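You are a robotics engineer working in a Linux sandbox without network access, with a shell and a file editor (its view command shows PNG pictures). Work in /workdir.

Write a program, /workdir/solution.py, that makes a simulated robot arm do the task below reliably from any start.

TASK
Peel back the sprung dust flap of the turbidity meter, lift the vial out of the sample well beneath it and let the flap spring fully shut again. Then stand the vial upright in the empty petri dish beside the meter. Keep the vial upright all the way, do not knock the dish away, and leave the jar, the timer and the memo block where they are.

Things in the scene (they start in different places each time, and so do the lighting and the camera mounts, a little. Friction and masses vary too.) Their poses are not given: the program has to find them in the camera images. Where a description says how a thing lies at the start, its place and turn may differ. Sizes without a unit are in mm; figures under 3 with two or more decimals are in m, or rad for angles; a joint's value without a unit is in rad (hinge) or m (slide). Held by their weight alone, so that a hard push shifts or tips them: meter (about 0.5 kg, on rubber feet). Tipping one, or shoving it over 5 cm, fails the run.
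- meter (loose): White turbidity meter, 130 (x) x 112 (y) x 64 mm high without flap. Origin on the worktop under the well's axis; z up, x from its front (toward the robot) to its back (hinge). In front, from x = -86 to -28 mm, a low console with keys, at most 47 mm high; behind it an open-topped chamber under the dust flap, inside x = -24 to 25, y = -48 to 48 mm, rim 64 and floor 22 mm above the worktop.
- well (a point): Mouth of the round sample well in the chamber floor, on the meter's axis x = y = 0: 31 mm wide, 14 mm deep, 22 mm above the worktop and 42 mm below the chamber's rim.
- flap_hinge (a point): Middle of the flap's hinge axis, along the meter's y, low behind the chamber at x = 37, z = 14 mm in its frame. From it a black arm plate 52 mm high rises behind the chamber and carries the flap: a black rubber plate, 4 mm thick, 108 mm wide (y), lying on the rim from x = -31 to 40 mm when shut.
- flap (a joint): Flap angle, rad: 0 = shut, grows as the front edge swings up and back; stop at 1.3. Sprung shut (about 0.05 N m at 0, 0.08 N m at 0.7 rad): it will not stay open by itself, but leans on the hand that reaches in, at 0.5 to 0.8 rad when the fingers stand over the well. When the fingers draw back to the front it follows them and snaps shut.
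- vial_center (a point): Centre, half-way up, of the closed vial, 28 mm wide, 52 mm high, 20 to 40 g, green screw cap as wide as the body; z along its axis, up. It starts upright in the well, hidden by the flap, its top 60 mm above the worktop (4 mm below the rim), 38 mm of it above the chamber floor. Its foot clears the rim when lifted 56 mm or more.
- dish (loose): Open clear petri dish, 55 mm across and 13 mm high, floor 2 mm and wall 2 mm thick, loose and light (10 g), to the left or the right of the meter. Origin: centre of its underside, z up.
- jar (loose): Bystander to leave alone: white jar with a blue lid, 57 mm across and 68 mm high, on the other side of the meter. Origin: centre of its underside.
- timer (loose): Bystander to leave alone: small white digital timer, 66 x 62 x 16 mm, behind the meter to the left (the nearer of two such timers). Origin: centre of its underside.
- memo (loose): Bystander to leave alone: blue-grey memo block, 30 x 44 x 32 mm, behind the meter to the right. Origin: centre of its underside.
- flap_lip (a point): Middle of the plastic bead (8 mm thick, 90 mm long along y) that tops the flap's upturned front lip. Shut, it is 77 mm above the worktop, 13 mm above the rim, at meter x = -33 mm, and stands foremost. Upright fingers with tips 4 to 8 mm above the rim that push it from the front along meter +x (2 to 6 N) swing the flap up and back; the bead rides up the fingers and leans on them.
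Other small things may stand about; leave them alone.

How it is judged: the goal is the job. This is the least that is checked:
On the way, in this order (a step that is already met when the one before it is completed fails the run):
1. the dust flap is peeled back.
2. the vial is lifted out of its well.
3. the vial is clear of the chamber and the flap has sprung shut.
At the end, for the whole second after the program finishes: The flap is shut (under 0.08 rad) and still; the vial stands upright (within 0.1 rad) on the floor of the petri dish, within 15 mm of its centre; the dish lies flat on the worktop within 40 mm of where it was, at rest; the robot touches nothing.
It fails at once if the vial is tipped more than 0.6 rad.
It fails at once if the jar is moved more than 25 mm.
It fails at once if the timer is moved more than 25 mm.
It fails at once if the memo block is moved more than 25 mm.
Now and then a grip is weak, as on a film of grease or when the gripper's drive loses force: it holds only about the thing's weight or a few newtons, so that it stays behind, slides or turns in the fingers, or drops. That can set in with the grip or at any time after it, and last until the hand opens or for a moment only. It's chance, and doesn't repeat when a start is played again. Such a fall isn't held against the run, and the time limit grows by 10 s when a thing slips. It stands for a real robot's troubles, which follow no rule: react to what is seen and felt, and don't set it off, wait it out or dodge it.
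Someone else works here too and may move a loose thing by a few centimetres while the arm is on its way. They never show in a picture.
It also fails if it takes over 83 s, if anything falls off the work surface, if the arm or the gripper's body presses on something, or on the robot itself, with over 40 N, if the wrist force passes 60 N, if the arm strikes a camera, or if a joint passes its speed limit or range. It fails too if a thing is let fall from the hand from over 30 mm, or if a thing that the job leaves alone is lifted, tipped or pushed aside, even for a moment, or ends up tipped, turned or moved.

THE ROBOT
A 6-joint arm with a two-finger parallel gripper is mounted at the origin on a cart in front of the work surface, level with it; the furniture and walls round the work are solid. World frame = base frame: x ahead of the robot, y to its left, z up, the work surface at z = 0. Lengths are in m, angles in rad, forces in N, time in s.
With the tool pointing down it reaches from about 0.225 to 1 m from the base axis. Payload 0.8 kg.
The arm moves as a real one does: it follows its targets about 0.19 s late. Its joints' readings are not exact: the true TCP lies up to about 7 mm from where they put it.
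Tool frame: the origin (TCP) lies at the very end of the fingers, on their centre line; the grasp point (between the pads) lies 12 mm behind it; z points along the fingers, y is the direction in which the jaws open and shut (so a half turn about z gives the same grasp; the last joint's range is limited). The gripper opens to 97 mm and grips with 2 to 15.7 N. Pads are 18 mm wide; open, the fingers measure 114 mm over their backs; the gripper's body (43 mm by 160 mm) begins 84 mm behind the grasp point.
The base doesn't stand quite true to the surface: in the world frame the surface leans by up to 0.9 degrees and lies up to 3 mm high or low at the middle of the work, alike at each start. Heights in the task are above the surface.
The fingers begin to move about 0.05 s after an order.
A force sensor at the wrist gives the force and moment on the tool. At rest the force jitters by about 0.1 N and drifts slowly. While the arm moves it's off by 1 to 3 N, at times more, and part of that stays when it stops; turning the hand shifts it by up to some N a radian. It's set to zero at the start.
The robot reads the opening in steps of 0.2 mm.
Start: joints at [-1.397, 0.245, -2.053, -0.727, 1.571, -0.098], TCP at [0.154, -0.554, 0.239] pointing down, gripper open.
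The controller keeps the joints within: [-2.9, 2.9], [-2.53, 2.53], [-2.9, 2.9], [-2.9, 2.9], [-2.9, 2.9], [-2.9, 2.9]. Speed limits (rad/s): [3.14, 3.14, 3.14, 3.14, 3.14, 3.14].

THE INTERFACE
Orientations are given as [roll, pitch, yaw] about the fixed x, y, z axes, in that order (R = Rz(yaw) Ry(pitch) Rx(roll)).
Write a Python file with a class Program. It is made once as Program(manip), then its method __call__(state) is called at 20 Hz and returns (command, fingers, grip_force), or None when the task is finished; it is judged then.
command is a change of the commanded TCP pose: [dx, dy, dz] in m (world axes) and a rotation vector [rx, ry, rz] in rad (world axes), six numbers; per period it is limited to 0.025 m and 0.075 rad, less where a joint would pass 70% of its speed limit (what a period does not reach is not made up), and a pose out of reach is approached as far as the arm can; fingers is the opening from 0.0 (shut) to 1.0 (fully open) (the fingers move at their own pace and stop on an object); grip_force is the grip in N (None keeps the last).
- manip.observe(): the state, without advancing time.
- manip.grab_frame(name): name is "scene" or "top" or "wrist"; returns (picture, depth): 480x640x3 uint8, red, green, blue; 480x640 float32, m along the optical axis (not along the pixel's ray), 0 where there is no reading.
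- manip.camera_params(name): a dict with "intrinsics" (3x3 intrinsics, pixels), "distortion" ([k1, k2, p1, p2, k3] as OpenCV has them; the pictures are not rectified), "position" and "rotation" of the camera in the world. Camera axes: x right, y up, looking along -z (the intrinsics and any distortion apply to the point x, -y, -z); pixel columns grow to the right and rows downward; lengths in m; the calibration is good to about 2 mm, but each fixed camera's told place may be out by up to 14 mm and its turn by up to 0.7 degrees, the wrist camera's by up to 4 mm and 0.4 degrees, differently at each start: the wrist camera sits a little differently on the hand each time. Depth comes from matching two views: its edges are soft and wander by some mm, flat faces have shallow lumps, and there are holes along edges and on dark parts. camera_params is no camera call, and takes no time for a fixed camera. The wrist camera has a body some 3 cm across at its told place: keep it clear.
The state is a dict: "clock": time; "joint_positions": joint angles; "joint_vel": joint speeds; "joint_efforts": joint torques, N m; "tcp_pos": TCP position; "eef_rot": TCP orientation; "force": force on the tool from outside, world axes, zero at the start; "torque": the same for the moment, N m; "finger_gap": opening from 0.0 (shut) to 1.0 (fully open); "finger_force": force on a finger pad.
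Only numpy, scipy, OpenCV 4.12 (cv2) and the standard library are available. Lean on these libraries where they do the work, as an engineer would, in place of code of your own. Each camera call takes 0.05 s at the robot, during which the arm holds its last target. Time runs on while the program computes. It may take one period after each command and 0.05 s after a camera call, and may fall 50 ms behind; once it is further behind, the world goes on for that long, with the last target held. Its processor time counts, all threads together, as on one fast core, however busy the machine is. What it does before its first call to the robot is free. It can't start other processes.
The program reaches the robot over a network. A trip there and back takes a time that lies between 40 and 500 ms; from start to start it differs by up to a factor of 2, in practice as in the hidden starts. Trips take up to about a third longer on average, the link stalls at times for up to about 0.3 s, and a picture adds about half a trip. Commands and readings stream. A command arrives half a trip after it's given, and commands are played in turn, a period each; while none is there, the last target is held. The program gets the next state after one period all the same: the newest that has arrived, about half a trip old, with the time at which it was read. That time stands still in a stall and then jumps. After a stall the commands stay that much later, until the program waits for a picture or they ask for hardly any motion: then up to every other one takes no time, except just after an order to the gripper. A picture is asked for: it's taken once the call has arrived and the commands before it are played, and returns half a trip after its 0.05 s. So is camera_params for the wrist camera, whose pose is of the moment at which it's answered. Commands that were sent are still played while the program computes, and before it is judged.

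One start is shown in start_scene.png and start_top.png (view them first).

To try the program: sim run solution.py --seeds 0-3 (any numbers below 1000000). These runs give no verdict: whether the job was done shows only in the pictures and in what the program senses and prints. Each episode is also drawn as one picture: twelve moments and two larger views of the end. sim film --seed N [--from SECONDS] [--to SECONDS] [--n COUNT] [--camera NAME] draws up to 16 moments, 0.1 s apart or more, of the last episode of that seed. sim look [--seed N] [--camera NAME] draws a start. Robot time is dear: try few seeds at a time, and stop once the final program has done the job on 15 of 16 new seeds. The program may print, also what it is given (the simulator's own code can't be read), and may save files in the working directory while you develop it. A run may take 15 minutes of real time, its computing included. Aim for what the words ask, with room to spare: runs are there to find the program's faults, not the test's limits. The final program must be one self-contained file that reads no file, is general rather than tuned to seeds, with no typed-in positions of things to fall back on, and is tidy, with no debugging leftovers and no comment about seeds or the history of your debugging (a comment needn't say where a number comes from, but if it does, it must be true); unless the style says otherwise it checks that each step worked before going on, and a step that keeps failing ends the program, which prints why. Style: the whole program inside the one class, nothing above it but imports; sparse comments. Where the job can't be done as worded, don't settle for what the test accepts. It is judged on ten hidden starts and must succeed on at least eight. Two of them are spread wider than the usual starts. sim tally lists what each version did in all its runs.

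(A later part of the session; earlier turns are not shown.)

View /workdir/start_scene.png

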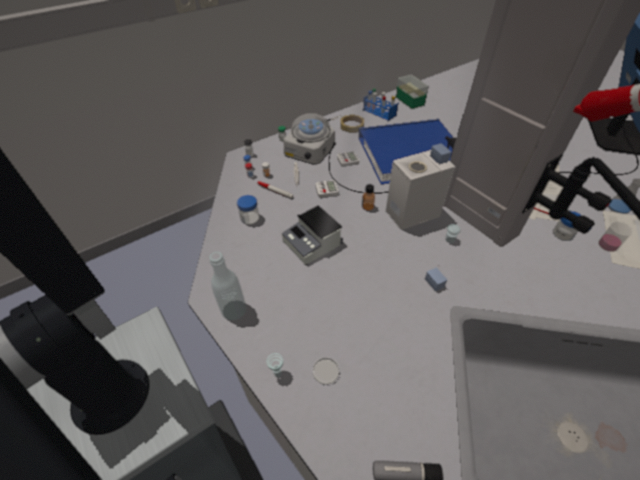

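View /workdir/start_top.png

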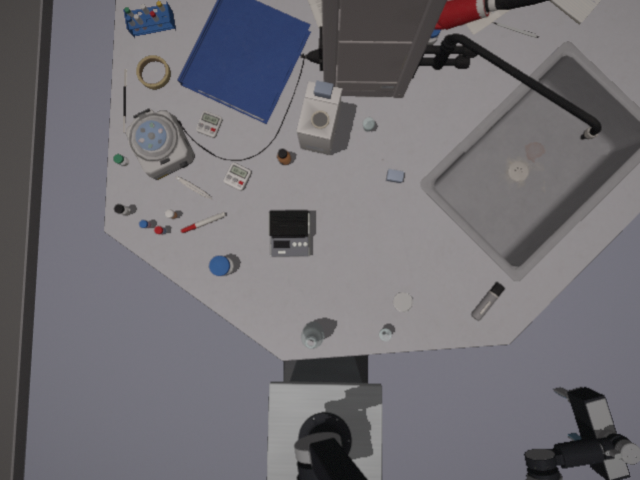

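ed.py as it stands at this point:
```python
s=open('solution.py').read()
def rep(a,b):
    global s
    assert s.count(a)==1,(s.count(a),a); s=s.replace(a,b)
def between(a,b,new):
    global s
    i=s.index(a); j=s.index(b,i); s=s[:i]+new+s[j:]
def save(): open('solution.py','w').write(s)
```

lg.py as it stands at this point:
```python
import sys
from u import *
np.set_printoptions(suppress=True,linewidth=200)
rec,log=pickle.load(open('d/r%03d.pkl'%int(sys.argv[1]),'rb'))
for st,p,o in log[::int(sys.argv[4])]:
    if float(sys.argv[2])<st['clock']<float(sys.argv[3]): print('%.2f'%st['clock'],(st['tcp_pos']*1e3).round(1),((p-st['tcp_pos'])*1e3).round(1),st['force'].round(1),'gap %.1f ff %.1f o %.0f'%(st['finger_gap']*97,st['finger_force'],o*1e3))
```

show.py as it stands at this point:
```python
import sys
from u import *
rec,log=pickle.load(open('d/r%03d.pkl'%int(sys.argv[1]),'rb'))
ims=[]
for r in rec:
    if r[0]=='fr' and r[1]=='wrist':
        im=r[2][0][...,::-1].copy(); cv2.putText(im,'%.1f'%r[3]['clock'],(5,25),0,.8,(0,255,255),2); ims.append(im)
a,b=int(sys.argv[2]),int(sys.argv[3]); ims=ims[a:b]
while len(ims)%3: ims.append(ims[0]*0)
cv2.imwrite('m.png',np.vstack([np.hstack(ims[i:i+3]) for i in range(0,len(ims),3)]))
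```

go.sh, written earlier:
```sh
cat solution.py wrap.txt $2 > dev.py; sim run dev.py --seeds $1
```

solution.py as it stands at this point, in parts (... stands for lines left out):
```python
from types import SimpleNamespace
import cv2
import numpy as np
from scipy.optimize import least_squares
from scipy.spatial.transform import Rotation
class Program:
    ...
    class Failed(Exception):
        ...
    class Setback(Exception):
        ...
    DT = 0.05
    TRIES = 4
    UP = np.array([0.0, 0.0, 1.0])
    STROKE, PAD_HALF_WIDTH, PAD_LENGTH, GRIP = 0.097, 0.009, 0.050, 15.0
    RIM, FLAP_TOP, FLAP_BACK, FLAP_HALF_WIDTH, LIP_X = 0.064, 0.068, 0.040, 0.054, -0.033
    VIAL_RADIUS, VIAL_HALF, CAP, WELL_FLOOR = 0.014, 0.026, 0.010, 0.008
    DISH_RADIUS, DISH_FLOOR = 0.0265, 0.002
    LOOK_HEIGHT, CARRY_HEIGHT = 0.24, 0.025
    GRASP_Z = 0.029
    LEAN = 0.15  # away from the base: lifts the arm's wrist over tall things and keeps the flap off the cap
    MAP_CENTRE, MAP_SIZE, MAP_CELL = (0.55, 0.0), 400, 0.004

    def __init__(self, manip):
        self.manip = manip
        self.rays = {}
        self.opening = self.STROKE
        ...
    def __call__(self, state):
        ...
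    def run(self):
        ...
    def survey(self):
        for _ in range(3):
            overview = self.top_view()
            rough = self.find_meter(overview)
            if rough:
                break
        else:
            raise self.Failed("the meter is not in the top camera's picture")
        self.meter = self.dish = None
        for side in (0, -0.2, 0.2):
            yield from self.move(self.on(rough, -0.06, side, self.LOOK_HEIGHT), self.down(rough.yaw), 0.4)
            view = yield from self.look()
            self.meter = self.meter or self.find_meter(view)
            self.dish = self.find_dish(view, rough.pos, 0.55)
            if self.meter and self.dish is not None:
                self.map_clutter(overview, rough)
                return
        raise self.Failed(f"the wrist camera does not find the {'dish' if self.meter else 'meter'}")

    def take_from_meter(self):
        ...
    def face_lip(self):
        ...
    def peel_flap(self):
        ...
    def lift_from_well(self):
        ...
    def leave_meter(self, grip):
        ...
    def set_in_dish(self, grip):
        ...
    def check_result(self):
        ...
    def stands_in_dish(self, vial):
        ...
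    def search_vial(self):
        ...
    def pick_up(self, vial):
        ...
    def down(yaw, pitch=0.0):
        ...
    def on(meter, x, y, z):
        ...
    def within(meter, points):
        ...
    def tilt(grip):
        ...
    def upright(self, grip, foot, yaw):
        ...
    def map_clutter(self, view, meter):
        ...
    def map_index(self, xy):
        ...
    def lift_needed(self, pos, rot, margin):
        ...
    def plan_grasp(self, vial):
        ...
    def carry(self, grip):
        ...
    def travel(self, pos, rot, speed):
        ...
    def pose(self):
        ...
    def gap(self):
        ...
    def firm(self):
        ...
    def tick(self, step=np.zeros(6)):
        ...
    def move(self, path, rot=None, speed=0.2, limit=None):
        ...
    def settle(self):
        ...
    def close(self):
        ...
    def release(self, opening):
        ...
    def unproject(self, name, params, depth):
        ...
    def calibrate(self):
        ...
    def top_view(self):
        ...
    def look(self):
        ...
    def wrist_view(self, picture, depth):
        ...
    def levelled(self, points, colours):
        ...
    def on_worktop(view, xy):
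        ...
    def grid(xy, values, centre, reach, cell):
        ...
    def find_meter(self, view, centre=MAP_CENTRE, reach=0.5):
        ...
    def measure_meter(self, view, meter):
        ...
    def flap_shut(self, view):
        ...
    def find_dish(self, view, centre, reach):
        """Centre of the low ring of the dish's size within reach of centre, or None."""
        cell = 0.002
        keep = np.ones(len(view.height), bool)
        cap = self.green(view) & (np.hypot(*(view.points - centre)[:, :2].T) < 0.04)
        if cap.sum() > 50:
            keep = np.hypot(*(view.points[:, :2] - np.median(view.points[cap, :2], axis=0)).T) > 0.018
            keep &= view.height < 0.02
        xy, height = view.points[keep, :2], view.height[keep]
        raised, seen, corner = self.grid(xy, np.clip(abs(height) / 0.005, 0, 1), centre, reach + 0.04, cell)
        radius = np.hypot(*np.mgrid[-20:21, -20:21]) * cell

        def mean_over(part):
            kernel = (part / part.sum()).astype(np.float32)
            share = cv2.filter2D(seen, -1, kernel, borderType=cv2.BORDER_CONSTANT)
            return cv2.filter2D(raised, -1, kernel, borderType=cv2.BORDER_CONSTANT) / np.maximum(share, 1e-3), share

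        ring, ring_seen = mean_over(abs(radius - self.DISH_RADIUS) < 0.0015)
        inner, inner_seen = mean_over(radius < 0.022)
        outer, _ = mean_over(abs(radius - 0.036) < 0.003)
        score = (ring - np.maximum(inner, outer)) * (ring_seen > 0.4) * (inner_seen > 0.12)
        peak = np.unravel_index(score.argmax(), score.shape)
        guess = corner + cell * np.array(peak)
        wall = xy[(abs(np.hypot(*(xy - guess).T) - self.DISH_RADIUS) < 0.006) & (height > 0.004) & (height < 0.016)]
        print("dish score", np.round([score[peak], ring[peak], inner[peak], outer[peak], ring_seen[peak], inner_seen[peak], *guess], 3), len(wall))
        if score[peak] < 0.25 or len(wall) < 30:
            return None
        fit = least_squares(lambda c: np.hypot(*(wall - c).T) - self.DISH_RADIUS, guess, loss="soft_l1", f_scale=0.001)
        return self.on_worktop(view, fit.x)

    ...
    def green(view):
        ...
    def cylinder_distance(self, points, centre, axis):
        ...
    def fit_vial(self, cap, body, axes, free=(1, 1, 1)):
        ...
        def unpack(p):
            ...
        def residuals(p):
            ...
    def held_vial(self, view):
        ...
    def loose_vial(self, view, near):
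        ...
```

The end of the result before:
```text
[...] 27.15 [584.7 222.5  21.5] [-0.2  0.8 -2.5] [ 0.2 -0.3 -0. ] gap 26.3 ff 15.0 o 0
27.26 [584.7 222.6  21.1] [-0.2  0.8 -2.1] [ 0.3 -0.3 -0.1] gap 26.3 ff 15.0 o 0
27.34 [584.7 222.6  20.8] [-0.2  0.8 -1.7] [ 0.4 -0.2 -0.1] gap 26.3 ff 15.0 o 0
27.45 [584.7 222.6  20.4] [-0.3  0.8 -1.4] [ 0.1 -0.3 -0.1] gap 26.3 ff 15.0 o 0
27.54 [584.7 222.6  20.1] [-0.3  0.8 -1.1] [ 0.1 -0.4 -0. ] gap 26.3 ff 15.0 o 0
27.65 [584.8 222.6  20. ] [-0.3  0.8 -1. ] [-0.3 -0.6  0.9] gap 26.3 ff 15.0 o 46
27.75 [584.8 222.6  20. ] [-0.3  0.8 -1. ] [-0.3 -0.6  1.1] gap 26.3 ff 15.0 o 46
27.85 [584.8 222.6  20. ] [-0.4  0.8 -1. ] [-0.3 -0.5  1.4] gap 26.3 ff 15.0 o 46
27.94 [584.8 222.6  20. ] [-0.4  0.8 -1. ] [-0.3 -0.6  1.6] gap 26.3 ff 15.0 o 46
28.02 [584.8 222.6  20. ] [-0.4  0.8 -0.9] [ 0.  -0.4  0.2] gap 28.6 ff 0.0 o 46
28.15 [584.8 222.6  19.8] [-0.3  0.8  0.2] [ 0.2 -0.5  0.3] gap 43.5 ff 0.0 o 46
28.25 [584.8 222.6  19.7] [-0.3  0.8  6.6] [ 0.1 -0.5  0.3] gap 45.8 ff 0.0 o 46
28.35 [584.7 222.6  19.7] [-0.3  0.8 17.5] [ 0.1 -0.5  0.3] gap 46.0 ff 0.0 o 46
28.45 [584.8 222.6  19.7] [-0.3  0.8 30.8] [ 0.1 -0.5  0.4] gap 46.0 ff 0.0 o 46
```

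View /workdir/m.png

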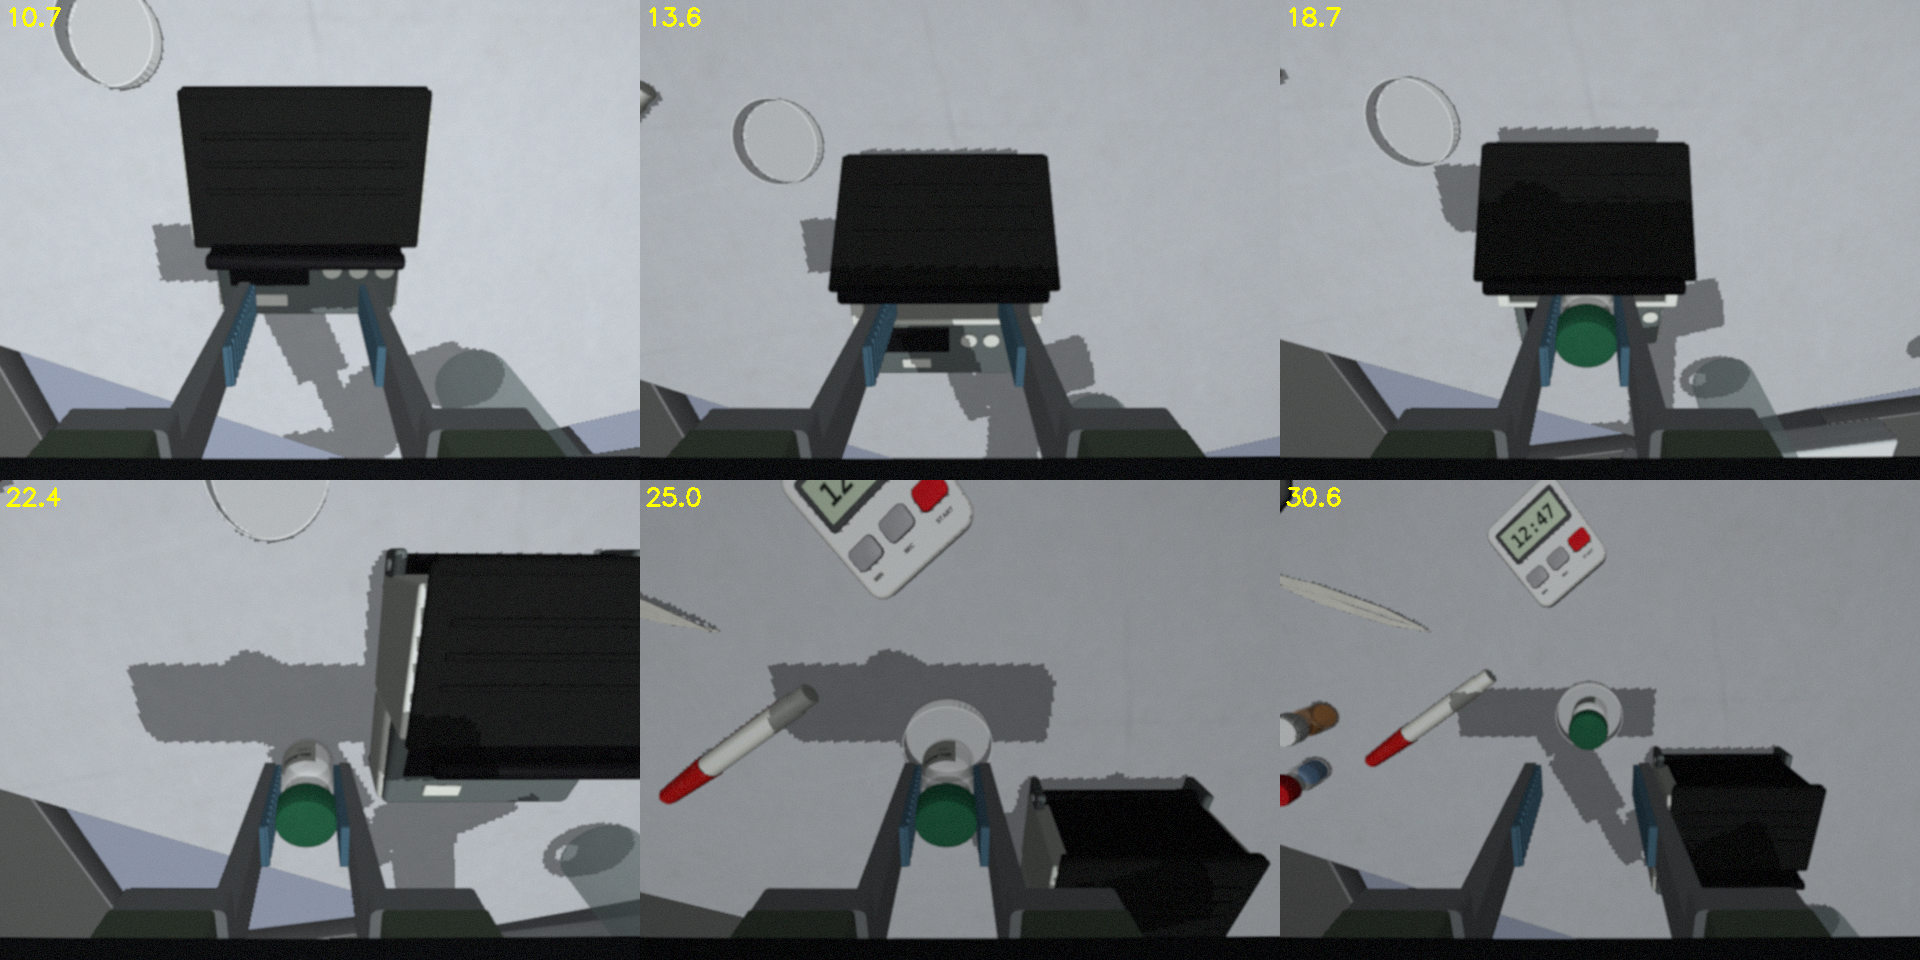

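```bash
cd /workdir; cat > e4.py <<'E'
from ed import *
rep("GRASP_Z = 0.029","GRASP_Z = 0.033")
rep("LEAN = 0.15","LEAN = 0.10")
rep("score[peak] < 0.25","score[peak] < 0.33")
rep('''        for side in (0, -0.2, 0.2):
            yield from self.move(self.on(rough, -0.06, side,''','''        for x, y in ((-0.06, 0), (-0.1, -0.2), (-0.1, 0.2), (-0.18, 0)):
            yield from self.move(self.on(rough, x, y,''')
save()
E
python3 e4.py; cat > x2.txt <<'E'
_Q = Program
class Program(_Q):
    # fault injection: open the jaws for a moment, a set time after the first grip
    def __call__(s, st):
        if not hasattr(s,'_k'): s._k = int(s._f[3:6]); s._t0 = None
        r = super().__call__(st)
        if r is None: return r
        if s._t0 is None and s.opening == 0: s._t0 = st['clock']; s._d = DELAYS[s._k % len(DELAYS)]; print('INJECT after', s._d)
        if s._t0 is not None and 0 < st['clock'] - s._t0 - s._d < 0.45: return (r[0], 0.32, r[2])
        return r
E
(cat x2.txt; echo "DELAYS=[1.3,4.3,5.3,7.5]") > x.txt; sh go.sh 14-17 x.txt | grep -v "meter score\|meter fit\|cal \["
```

```text
seed 14: ran (51.11 s, 1.69 s of it while the program computed)
  peaks (forces smoothed over 0.04 s; joint_speed as a share of its limit): {'wrist_N': 7.93, 'joint_speed': 0.34}
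  printed:
    d/r012.pkl
    dish score [0.654 0.947 0.293 0.131 0.9   0.997 0.448 0.336] 735
    INJECT after 1.3
    Gripping again: the vial is not firmly held
    Trying again: something is in the fingers' way in the chamber
    dish score [0.653 0.953 0.3   0.128 0.717 0.992 0.446 0.337] 720
    dish score [0.55  0.845 0.295 0.129 0.975 1.    0.446 0.336] 514
      vial [-0.0012  0.      0.0016] [ 0.047 -0.    -0.999] 0.97 149 35
    flap 43088 [0.0678 0.0684 0.0691]
      vial [-0.0016 -0.      0.0016] [ 0.052 -0.    -0.999] 1.0 142 177
    carry [0.2 0.2 0. ]
      vial [-0.0017 -0.      0.0015] [ 0.052  0.    -0.999] 0.99 149 179
    dish score [0.466 0.765 0.299 0.1   0.6   0.172 0.445 0.334] 666
    dish score [0.523 0.874 0.351 0.109 0.867 0.174 0.444 0.335] 617
      vial [0.4464 0.3354 0.0233] [-0.011  0.009  1.   ] 0.98 143 172
    result [ 1.   0.3 -0.4] 0.014
    Done: the vial stands in the dish and the flap is shut.
seed 15: ran (47.62 s, 1.68 s of it while the program computed)
  peaks (forces smoothed over 0.04 s; joint_speed as a share of its limit): {'wrist_N': 2.83, 'joint_speed': 0.28}
  printed:
    d/r014.pkl
    dish score [0.597 0.959 0.363 0.158 0.517 0.912 0.376 0.252] 418
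    INJECT after 5.3
      vial [-0.0008 -0.     -0.0013] [-0.108 -0.    -0.994] 0.97 147 173
    Trying again: the vial slipped out of the fingers
    dish score [0.67  0.978 0.308 0.145 0.625 0.903 0.375 0.25 ] 458
      vial [0.5747 0.1144 0.0096] [-0.216  0.976 -0.02 ] 0.96 75 193
      vial [0.5751 0.1136 0.0092] [-0.204  0.979 -0.025] 1.0 130 190
      vial [-0.0003  0.     -0.0054] [-0.704 -0.    -0.71 ] 1.0 136 188
    carry [-1.366 -0.966  0.008]
      vial [-0.0001  0.     -0.0053] [-0.705  0.    -0.709] 0.99 141 190
    dish score [0.644 0.955 0.311 0.15  0.483 0.609 0.375 0.25 ] 1996
    dish score [0.459 0.799 0.34  0.133 0.858 0.198 0.378 0.248] 579
      vial [0.3783 0.246  0.0223] [0.005 0.02  1.   ] 0.99 141 180
    result [-0.5 -0.7 -0.2] 0.02
    Done: the vial stands in the dish and the flap is shut.
seed 16: ran (44.22 s, 1.72 s of it while the program computed)
  peaks (forces smoothed over 0.04 s; joint_speed as a share of its limit): {'wrist_N': 4.01, 'joint_speed': 0.32}
  printed:
    d/r015.pkl
    dish score [0.577 0.884 0.307 0.137 0.967 0.997 0.52  0.206] 641
    INJECT after 7.5
      vial [ 0.0002 -0.     -0.0005] [-0.077 -0.    -0.997] 0.99 143 168
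    flap 45547 [0.0677 0.0683 0.069 ]
      vial [ 0.0002 -0.     -0.0004] [-0.099 -0.    -0.995] 0.99 146 176
    carry [-0.106 -0.106  0.   ]
    Trying again: the vial slipped out of the fingers
    dish score [0.549 0.816 0.268 0.131 1.    1.    0.518 0.207] 353
      vial [0.4388 0.1587 0.0229] [-0.01  -0.029  1.   ] 0.95 105 181
      vial [0.4393 0.1581 0.0217] [-0.003  0.011  1.   ] 1.0 141 182
      vial [ 0.0004  0.     -0.0032] [-0.099  0.    -0.995] 1.0 146 194
    carry [0.345 0.345 0.   ]
      vial [ 0.0004  0.     -0.0033] [-0.107 -0.    -0.994] 1.0 145 181
    dish score [0.516 0.83  0.314 0.096 0.742 0.19  0.519 0.206] 1111
    dish score [0.444 0.837 0.394 0.108 0.875 0.15  0.518 0.207] 642
      vial [0.521  0.2069 0.0239] [0.016 0.004 1.   ] 1.0 144 188
    result [ 1.   0.2 -0.6] 0.016
    Done: the vial stands in the dish and the flap is shut.
seed 17: ran (50.64 s, 2.04 s of it while the program computed)
  peaks (forces smoothed over 0.04 s; joint_speed as a share of its limit): {'wrist_N': 2.94, 'joint_speed': 0.31}
  printed:
    d/r013.pkl
    dish score [0.695 0.955 0.261 0.141 0.683 0.992 0.52  0.168] 531
    INJECT after 4.3
      vial [ 0.0002  0.     -0.0002] [-0.097  0.    -0.995] 0.99 149 143
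    Trying again: the vial slipped out of the fingers
    dish score [0.622 0.918 0.296 0.144 0.683 0.845 0.52  0.164] 388
      vial [ 0.5037 -0.0581  0.0113] [ 0.83  -0.557  0.002] 1.0 114 167
      vial [ 0.5042 -0.0588  0.0101] [ 0.839 -0.544  0.007] 0.99 138 195
      vial [-0.0008  0.     -0.0044] [ 0.881 -0.    -0.473] 1.0 148 189
    carry [-0.576 -0.976  0.   ]
      lift 0.059
      vial [-0.0008 -0.     -0.0043] [ 0.88   0.    -0.476] 1.0 147 185
    dish score [0.102 0.283 0.13  0.182 0.417 0.287 0.534 0.213] 218
    dish score [0.543 0.805 0.262 0.153 0.933 0.386 0.52  0.163] 983
    carry [-0.976 -0.976  0.   ]
      vial [-0.0009  0.     -0.0043] [ 0.884 -0.    -0.467] 1.0 147 192
    dish score [0.122 0.413 0.129 0.292 0.408 0.579 0.49  0.205] 518
    dish score [0.52  0.779 0.259 0.159 0.967 0.383 0.52  0.165] 985
    carry [-0.976 -0.976  0.   ]
      vial [-0.0009  0.     -0.0043] [ 0.883  0.    -0.469] 1.0 147 189
    dish score [0.101 0.21  0.1   0.109 0.883 0.976 0.516 0.091] 18
    dish score [0.527 0.79  0.263 0.144 0.933 0.397 0.52  0.163] 1027
    carry [-0.976 -0.976  0.   ]
      vial [-0.0009  0.     -0.0044] [ 0.881  0.    -0.473] 1.0 147 190
    dish score [0.079 0.268 0.131 0.188 0.417 0.332 0.53  0.213] 246
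    dish score [0.545 0.809 0.263 0.147 0.917 0.408 0.52  0.163] 991
    Stopped: the dish is not found under the vial
seed 14 drawn, picture: /workdir/pics/film_18_14.png
seed 15 drawn, picture: /workdir/pics/film_18_15.png
seed 16 drawn, picture: /workdir/pics/film_18_16.png
seed 17 drawn, picture: /workdir/pics/film_18_17.png
4 run
```

View /workdir/pics/film_18_17.png

```bash
cd /workdir; python3 lg.py 12 14 38 4 | cut -c1-110; python3 show.py 12 4 13; cp m.png m2.png; python3 show.py 13 6 12
```

View /workdir/m.png

View /workdir/m2.png

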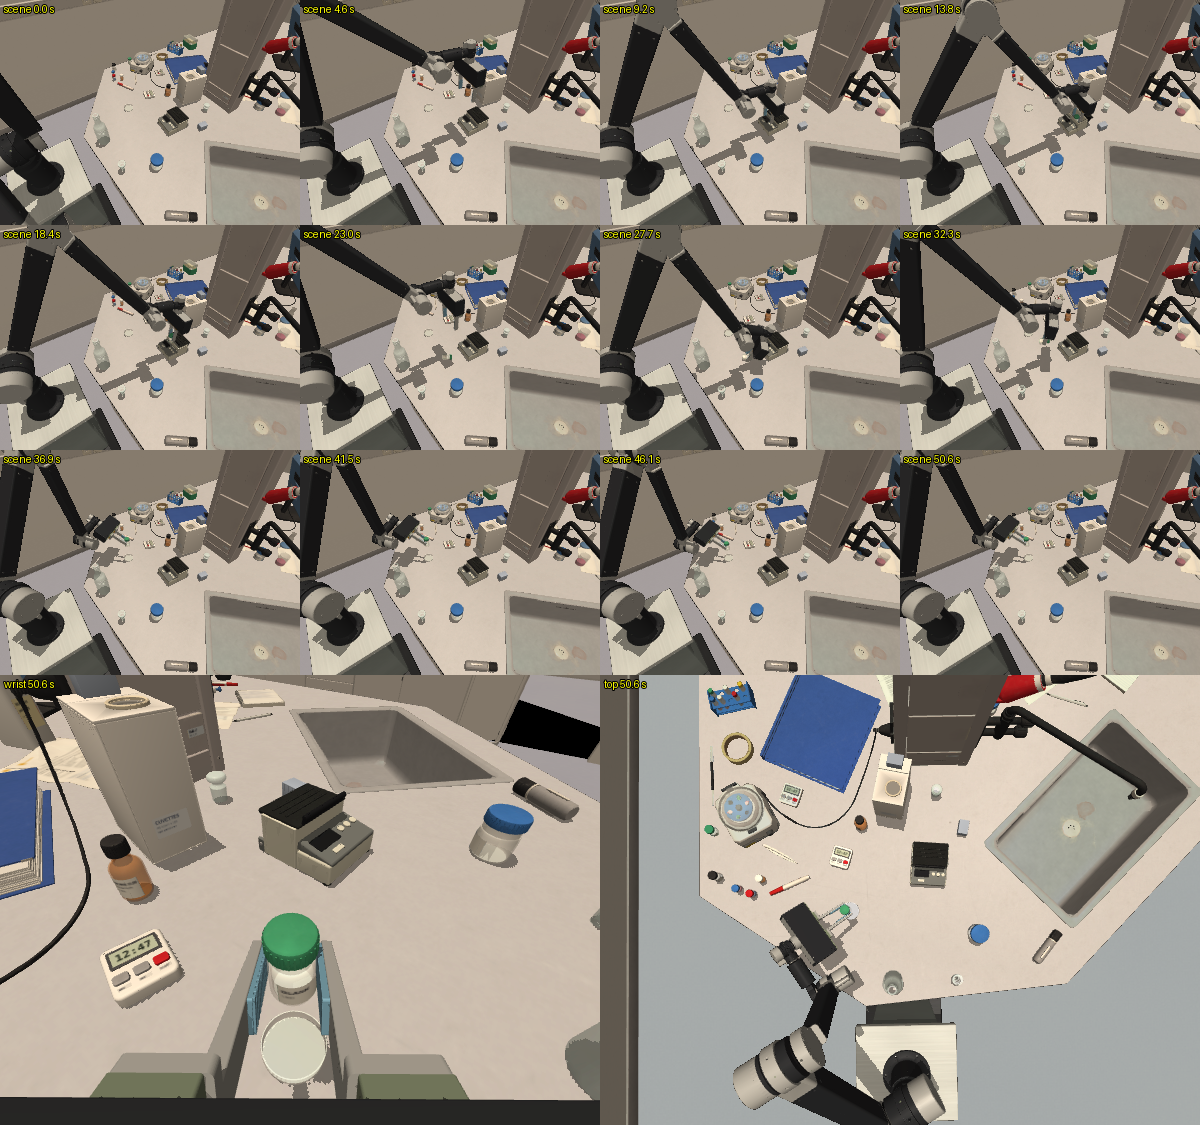

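```text
14.12 [479.5  78.4  36.2] [-0.1  0.5 -7.4] [-0.5  0.1  0.7] gap 51.9 ff 0.7 o 52
14.32 [479.5  78.4  30.6] [-0.1  0.5 -1.8] [-0.7 -0.   0.8] gap 51.9 ff 0.7 o 52
14.53 [479.6  78.4  29.8] [-0.2  0.5 -1.1] [-0.9 -0.1  1.4] gap 51.9 ff 0.8 o 0
14.72 [479.6  78.4  29.7] [-0.1  0.5 -0.9] [-0.8 -0.3  1.5] gap 51.9 ff 0.8 o 0
14.92 [479.4  78.4  29.4] [ 0.   0.5 -0.7] [-0.6  0.6  0. ] gap 33.5 ff 0.5 o 0
15.12 [479.4  78.4  29.4] [-0.   0.6  0.2] [-0.5 -0.2  0.6] gap 26.1 ff 15.4 o 0
15.32 [479.4  78.4  29.4] [-0.   0.5  6.6] [-0.6 -0.1  0.8] gap 26.1 ff 15.4 o 0
15.49 [479.4  78.4  29.4] [ 0.   0.5 17.5] [-0.3 -0.4  1.5] gap 26.1 ff 15.4 o 0
15.72 [478.5  78.3  29.5] [ 0.9  0.6 30.6] [-1.2 -0.6 -1.5] gap 26.1 ff 15.2 o 0
15.92 [478.6  78.3  38.8] [ 0.8  0.6 34.7] [-0.4  0.1 -1.4] gap 26.1 ff 15.0 o 0
16.10 [478.3  78.3  50.7] [ 1.2  0.6 34.4] [-0.8 -0.6 -1.1] gap 26.1 ff 15.0 o 0
16.32 [479.3  78.3  65.9] [ 0.1  0.6 26.8] [-0.9  0.4 -0.8] gap 30.9 ff 0.3 o 0
16.52 [479.5  78.4  78.8] [-0.1  0.5 15.9] [-0.9  0.2 -0.8] gap 30.9 ff 0.3 o 0
16.72 [479.6  78.4  89. ] [-0.2  0.5  5.7] [ 0.   0.5 -0.4] gap 14.8 ff 0.4 o 0
16.92 [479.7  78.4  94.5] [-0.3  0.5  0.2] [-0.  -0.5  0.1] gap 0.4 ff 0.3 o 0
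17.12 [479.4  78.4  95.3] [-0.   0.6 -0.5] [-0.3  0.1 -0.3] gap 0.4 ff 0.3 o 60
17.80 [479.5  78.4  95.5] [-0.1  0.5 -0.8] [-0.3  0.1 -0.3] gap 0.4 ff 0.3 o 60
17.99 [479.5  78.4  95.5] [-0.1  0.5 -0.8] [-0.4  0.1  0.1] gap 6.6 ff 0.4 o 60
18.20 [479.5  78.4  95.6] [-0.1  0.6 -0.8] [-0.3 -0.1  0.1] gap 36.2 ff 0.4 o 60
18.40 [479.5  78.3  95.6] [-0.1  0.6 -0.9] [-0.3 -0.2 -0. ] gap 58.9 ff 0.4 o 60
18.58 [479.5  78.3  95.6] [-0.1  0.6 -1.6] [-0.1 -0.4 -0. ] gap 60.0 ff 0.4 o 60
18.79 [479.5  78.3  95.6] [-0.1  0.6 -3.3] [-0.2 -0.2  0. ] gap 60.0 ff 0.4 o 60
18.99 [479.5  78.3  95.6] [-0.1  0.6 -5.7] [-0.2 -0.3  0.1] gap 60.0 ff 0.4 o 60
19.20 [480.2  78.4  95.9] [-0.7  0.5 -9.2] [-0.6 -0.5 -0.5] gap 60.0 ff 0.3 o 60
19.39 [481.3  78.5  95. ] [ -1.8   0.4 -12.1] [-0.6 -0.2  0.5] gap 60.0 ff 0.5 o 60
19.58 [481.7  78.6  91.5] [-1.6  0.2 -7.6] [-1.7 -0.1  0.1] gap 60.0 ff 0.6 o 60
19.77 [482.3  78.7  87.8] [-0.3  0.   4.6] [-1.1 -0.2  1.6] gap 60.0 ff 0.7 o 60
20.00 [480.4  78.6  83.2] [ 1.6  0.1 23.3] [-0.9 -0.2  0.6] gap 60.0 ff 0.6 o 60
20.19 [477.3  78.4  83.9] [ 4.7  0.3 44.4] [-0.2  0.1 -0.7] gap 60.0 ff 0.3 o 60
20.40 [478.8  78.5  94.9] [ 2.   0.2 41.6] [-0.4  0.6 -0.7] gap 60.0 ff 0.3 o 97
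20.60 [481.6  78.7 116.7] [-8.2  0.  46.5] [ 0.9 -0.1  0.6] gap 60.0 ff 0.0 o 97
20.79 [482.2  78.7 131.8] [-19.1   0.   68.5] [ 0.3  0.3 -0.7] gap 69.1 ff 0.0 o 97
21.00 [480.1  78.6 148.9] [-25.7   0.1  82.2] [ 0.1  1.  -2.3] gap 95.2 ff 0.0 o 97
21.18 [475.   78.8 178. ] [-23.   -0.1  62. ] [-0.6  0.1 -0.5] gap 96.9 ff 0.0 o 97
21.38 [464.7  79.3 215.5] [-12.7  -0.6  24.5] [-0.1 -0.  -0.4] gap 97.1 ff 0.0 o 97
21.60 [456.6  79.7 239.8] [-4.7 -1.   0.2] [ 0.4  1.  -0.1] gap 97.1 ff 0.0 o 97
21.77 [453.5  79.4 241.4] [-1.5 -0.7 -1.4] [0.6 0.5 0.1] gap 97.1 ff 0.0 o 97
22.52 [452.1  78.1 240.8] [-2.9  4.1 -0.8] [ 0.4  0.1 -0.1] gap 97.1 ff 0.0 o 97
22.72 [452.1  78.2 240.8] [-21.3  28.1  -0.8] [ 0.5  0.1 -0.1] gap 97.1 ff 0.0 o 97
22.93 [451.5  78.1 240.8] [-48.6  64.3  -0.8] [ 0.6  0.1 -0.3] gap 97.1 ff 0.0 o 97
23.12 [442.2  89.3 240.6] [-67.1  89.3  -0.6] [0.5 1.7 0.4] gap 97.1 ff 0.0 o 97
23.29 [422.9 115.5 240.8] [-66.3  87.1  -0.8] [-0.1  0.4  0.5] gap 97.1 ff 0.0 o 97
23.52 [391.9 156.5 241. ] [-38.   49.7  -1. ] [-0.5 -0.5  0.3] gap 97.1 ff 0.0 o 97
23.73 [366.9 188.8 241.1] [-13.   17.4  -1.1] [ 0.5 -0.4 -0.4] gap 97.1 ff 0.0 o 97
23.92 [356.  202.9 241. ] [-2.1  3.3 -1. ] [0.3 0.9 0.3] gap 97.1 ff 0.0 o 97
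24.12 [354.3 205.3 240.8] [-0.4  0.9 -0.8] [ 0.5  0.4 -0.5] gap 97.1 ff 0.0 o 97
24.88 [354.  205.7 240.8] [ 2.9 -5.5 -7. ] [ 0.5  0.2 -0.1] gap 97.1 ff 0.0 o 52
25.07 [354.  205.7 240.8] [ 10.7 -21.2 -23.3] [ 0.5  0.2 -0.3] gap 96.4 ff 0.0 o 52
25.27 [353.6 205.  239.9] [ 22.  -42.6 -45.6] [ 0.6  0.7 -0.5] gap 69.9 ff 0.0 o 52
25.47 [359.2 195.4 230.7] [ 29.  -58.5 -62.8] [ 1.2 -0.8 -0.5] gap 52.6 ff 0.0 o 52
25.68 [369.2 175.3 209.2] [ 31.6 -63.8 -67.8] [-0.   1.   0.6] gap 51.9 ff 0.0 o 52
25.88 [380.4 153.3 186.3] [ 31.4 -63.9 -68. ] [0.4 0.  0.4] gap 51.9 ff 0.0 o 52
26.07 [393.1 127.8 159.7] [ 26.5 -54.2 -57.8] [-0.2 -0.3  0.1] gap 51.9 ff 0.0 o 52
26.27 [405.  103.5 134.3] [ 17.6 -35.8 -38.6] [ 1.8 -0.2  0.6] gap 51.9 ff 0.0 o 52
26.48 [414.8  82.8 112.7] [  7.7 -15.2 -17. ] [ 0.3 -0.5 -0.3] gap 51.9 ff 0.0 o 52
26.68 [420.   71.  100.1] [ 2.6 -3.3 -4.4] [ 0.7  0.1 -0.9] gap 51.9 ff 0.0 o 52
26.88 [421.4  67.5  96.7] [ 1.1  0.2 -0.9] [-0.1 -0.1 -0. ] gap 51.9 ff 0.0 o 52
27.72 [421.6  67.1  96.1] [ 0.8  0.5 -2.1] [ 0.3  0.2 -0.3] gap 51.9 ff 0.0 o 52
27.92 [421.5  67.1  96.1] [  0.9   0.5 -14.2] [ 0.2  0.3 -0.1] gap 51.9 ff 0.0 o 52
28.12 [422.7  67.1  96.3] [ -0.3   0.5 -27.9] [ 0.4 -0.   0.2] gap 51.9 ff 0.0 o 52
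28.32 [425.1  67.2  89.8] [ -2.7   0.4 -25.7] [-0.2  0.5  0.6] gap 51.9 ff 0.0 o 52
28.52 [425.5  67.2  77.6] [ -3.1   0.4 -13.5] [0.7 0.1 0.2] gap 51.9 ff 0.0 o 52
28.73 [423.   67.1  66.6] [-0.6  0.5 -2.6] [ 0.5  0.4 -0.6] gap 51.9 ff 0.0 o 52
28.93 [422.8  67.1  65.1] [-0.4  0.5 -1.1] [ 0.5  0.  -0.3] gap 51.9 ff 0.0 o 52
29.58 [422.5  67.1  64.9] [ 2.2  0.9 -1.1] [ 0.6 -0.1  0. ] gap 51.9 ff 0.0 o 52
29.78 [422.5  67.1  64.8] [ 8.2  2.  -1.9] [0.5 0.  0.1] gap 51.9 ff 0.0 o 52
29.98 [422.4  67.2  64.6] [15.2  3.3  2.9] [ 0.4  0.1 -0. ] gap 51.9 ff 0.0 o 52
30.16 [422.2  67.2  63.3] [23.2  4.9 11. ] [ 0.3  0.1 -0.2] gap 51.9 ff 0.0 o 52
30.39 [431.7  67.4  63.7] [23.2  6.6 15.2] [-0.4  0.1  0.6] gap 51.9 ff 0.0 o 52
30.58 [437.6  68.9  66.7] [27.  7. 14.] [-1.5 -1.8  1.3] gap 51.9 ff 1.1 o 52
30.78 [448.   71.7  75.6] [24.8  5.9  5.1] [-0.2 -0.7  0.1] gap 51.9 ff 0.7 o 52
30.99 [458.4  74.2  80.5] [19.5  4.4  0.2] [-1.2  0.3  1.6] gap 51.9 ff 0.6 o 52
31.18 [467.9  76.1  83.5] [11.3  2.8 -2.7] [-1.4 -0.1  1.1] gap 51.9 ff 0.5 o 52
31.38 [475.3  77.5  84.2] [ 3.9  1.4 -3.4] [-1.1  0.1  1.5] gap 51.9 ff 0.7 o 52
31.57 [478.5  78.2  82.4] [ 0.7  0.7 -1.7] [-1.2  0.1  1.7] gap 51.9 ff 0.7 o 52
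32.23 [479.3  78.4  81.5] [-0.1  0.5 -3.2] [-1.1 -0.   1.5] gap 51.9 ff 0.7 o 52
32.43 [479.3  78.5  81.5] [ -0.1   0.4 -12.3] [-1.2  0.   1.4] gap 51.9 ff 0.7 o 52
32.63 [479.1  78.4  80.9] [  0.1   0.5 -24.5] [-1.4 -0.2  1.5] gap 51.9 ff 0.7 o 52
32.83 [479.5  78.4  75.8] [ -0.2   0.5 -32.6] [-1.1 -0.2  0.3] gap 51.9 ff 0.7 o 52
33.03 [479.4  78.4  65.1] [ -0.2   0.5 -32.2] [-0.1  0.2  0.6] gap 51.9 ff 0.7 o 52
33.23 [479.4  78.4  52. ] [ -0.1   0.5 -23.3] [-1.  -0.4  1.3] gap 51.9 ff 0.7 o 52
33.44 [479.4  78.4  39.4] [ -0.1   0.5 -10.7] [-1.4  0.4  0.7] gap 51.9 ff 0.7 o 52
33.63 [479.3  78.4  31.8] [-0.1  0.5 -3.1] [-0.8 -0.2  1.3] gap 51.9 ff 0.7 o 52
33.83 [479.4  78.4  29.8] [-0.1  0.5 -1.1] [-1.3 -0.1  1.6] gap 51.9 ff 0.7 o 0
34.02 [479.4  78.4  29.7] [-0.2  0.5 -1. ] [-1.1 -0.2  1.9] gap 51.9 ff 0.7 o 0
34.23 [479.2  78.4  29.4] [ 0.1  0.5 -0.7] [-0.7  0.   0.2] gap 42.8 ff 0.5 o 0
34.44 [479.2  78.4  29.4] [ 0.1  0.5 -0.6] [-0.5  0.1  0.4] gap 26.5 ff 15.6 o 0
34.63 [479.2  78.4  29.4] [0.1 0.6 1.3] [-0.6 -0.1  0.3] gap 25.0 ff 6.7 o 0
34.84 [479.2  78.3  29.3] [0.1 0.6 9.1] [-0.5  0.   0.3] gap 25.0 ff 6.7 o 0
35.04 [478.8  78.3  29.2] [ 0.4  0.6 20.8] [-0.4  0.4  0.7] gap 25.0 ff 6.7 o 0
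35.24 [477.2  78.3  31. ] [ 2.1  0.7 32.4] [-0.2  0.4 -0.8] gap 25.0 ff 6.7 o 0
35.44 [478.8  78.4  43.3] [ 0.4  0.6 33.3] [-0.4 -0.5 -0.3] gap 25.0 ff 6.7 o 0
35.62 [479.3  78.4  55.7] [-0.   0.5 31.7] [-0.4  0.2  0.3] gap 25.0 ff 6.7 o 0
35.83 [479.1  78.4  69.7] [ 0.1  0.6 24.1] [-0.3  0.2 -1.8] gap 24.6 ff 15.2 o 0
36.03 [479.5  78.4  82.2] [-0.2  0.5 12.5] [-0.2  0.7 -0.7] gap 24.6 ff 15.2 o 0
36.23 [479.4  78.4  91.2] [-0.2  0.5  3.5] [-0.6 -0.4 -0.7] gap 24.6 ff 15.3 o 0
36.43 [479.4  78.4  95. ] [-0.1  0.5 -0.3] [-0.6  0.1 -0.5] gap 24.6 ff 15.3 o 0
37.16 [479.3  78.4  95.5] [0.5 0.7 0.6] [-0.2  0.1 -0.9] gap 24.6 ff 15.3 o 0
37.35 [479.3  78.4  95.5] [0.6 0.7 1.9] [-0.4  0.1 -0.8] gap 24.6 ff 15.3 o 0
37.53 [485.2  79.3  99.3] [-13.2  -1.9  -1.9] [-0.6 -0.6  0.5] gap 24.6 ff 15.3 o 0
37.76 [485.2  81.9 103.9] [-27.8  -7.4  -6.5] [-0.3 -0.3 -0.5] gap 24.6 ff 15.3 o 0
37.94 [481.  81. 103.] [-40.5  -9.9  -5.6] [0.3 0.1 0.6] gap 24.6 ff 15.2 o 0
```

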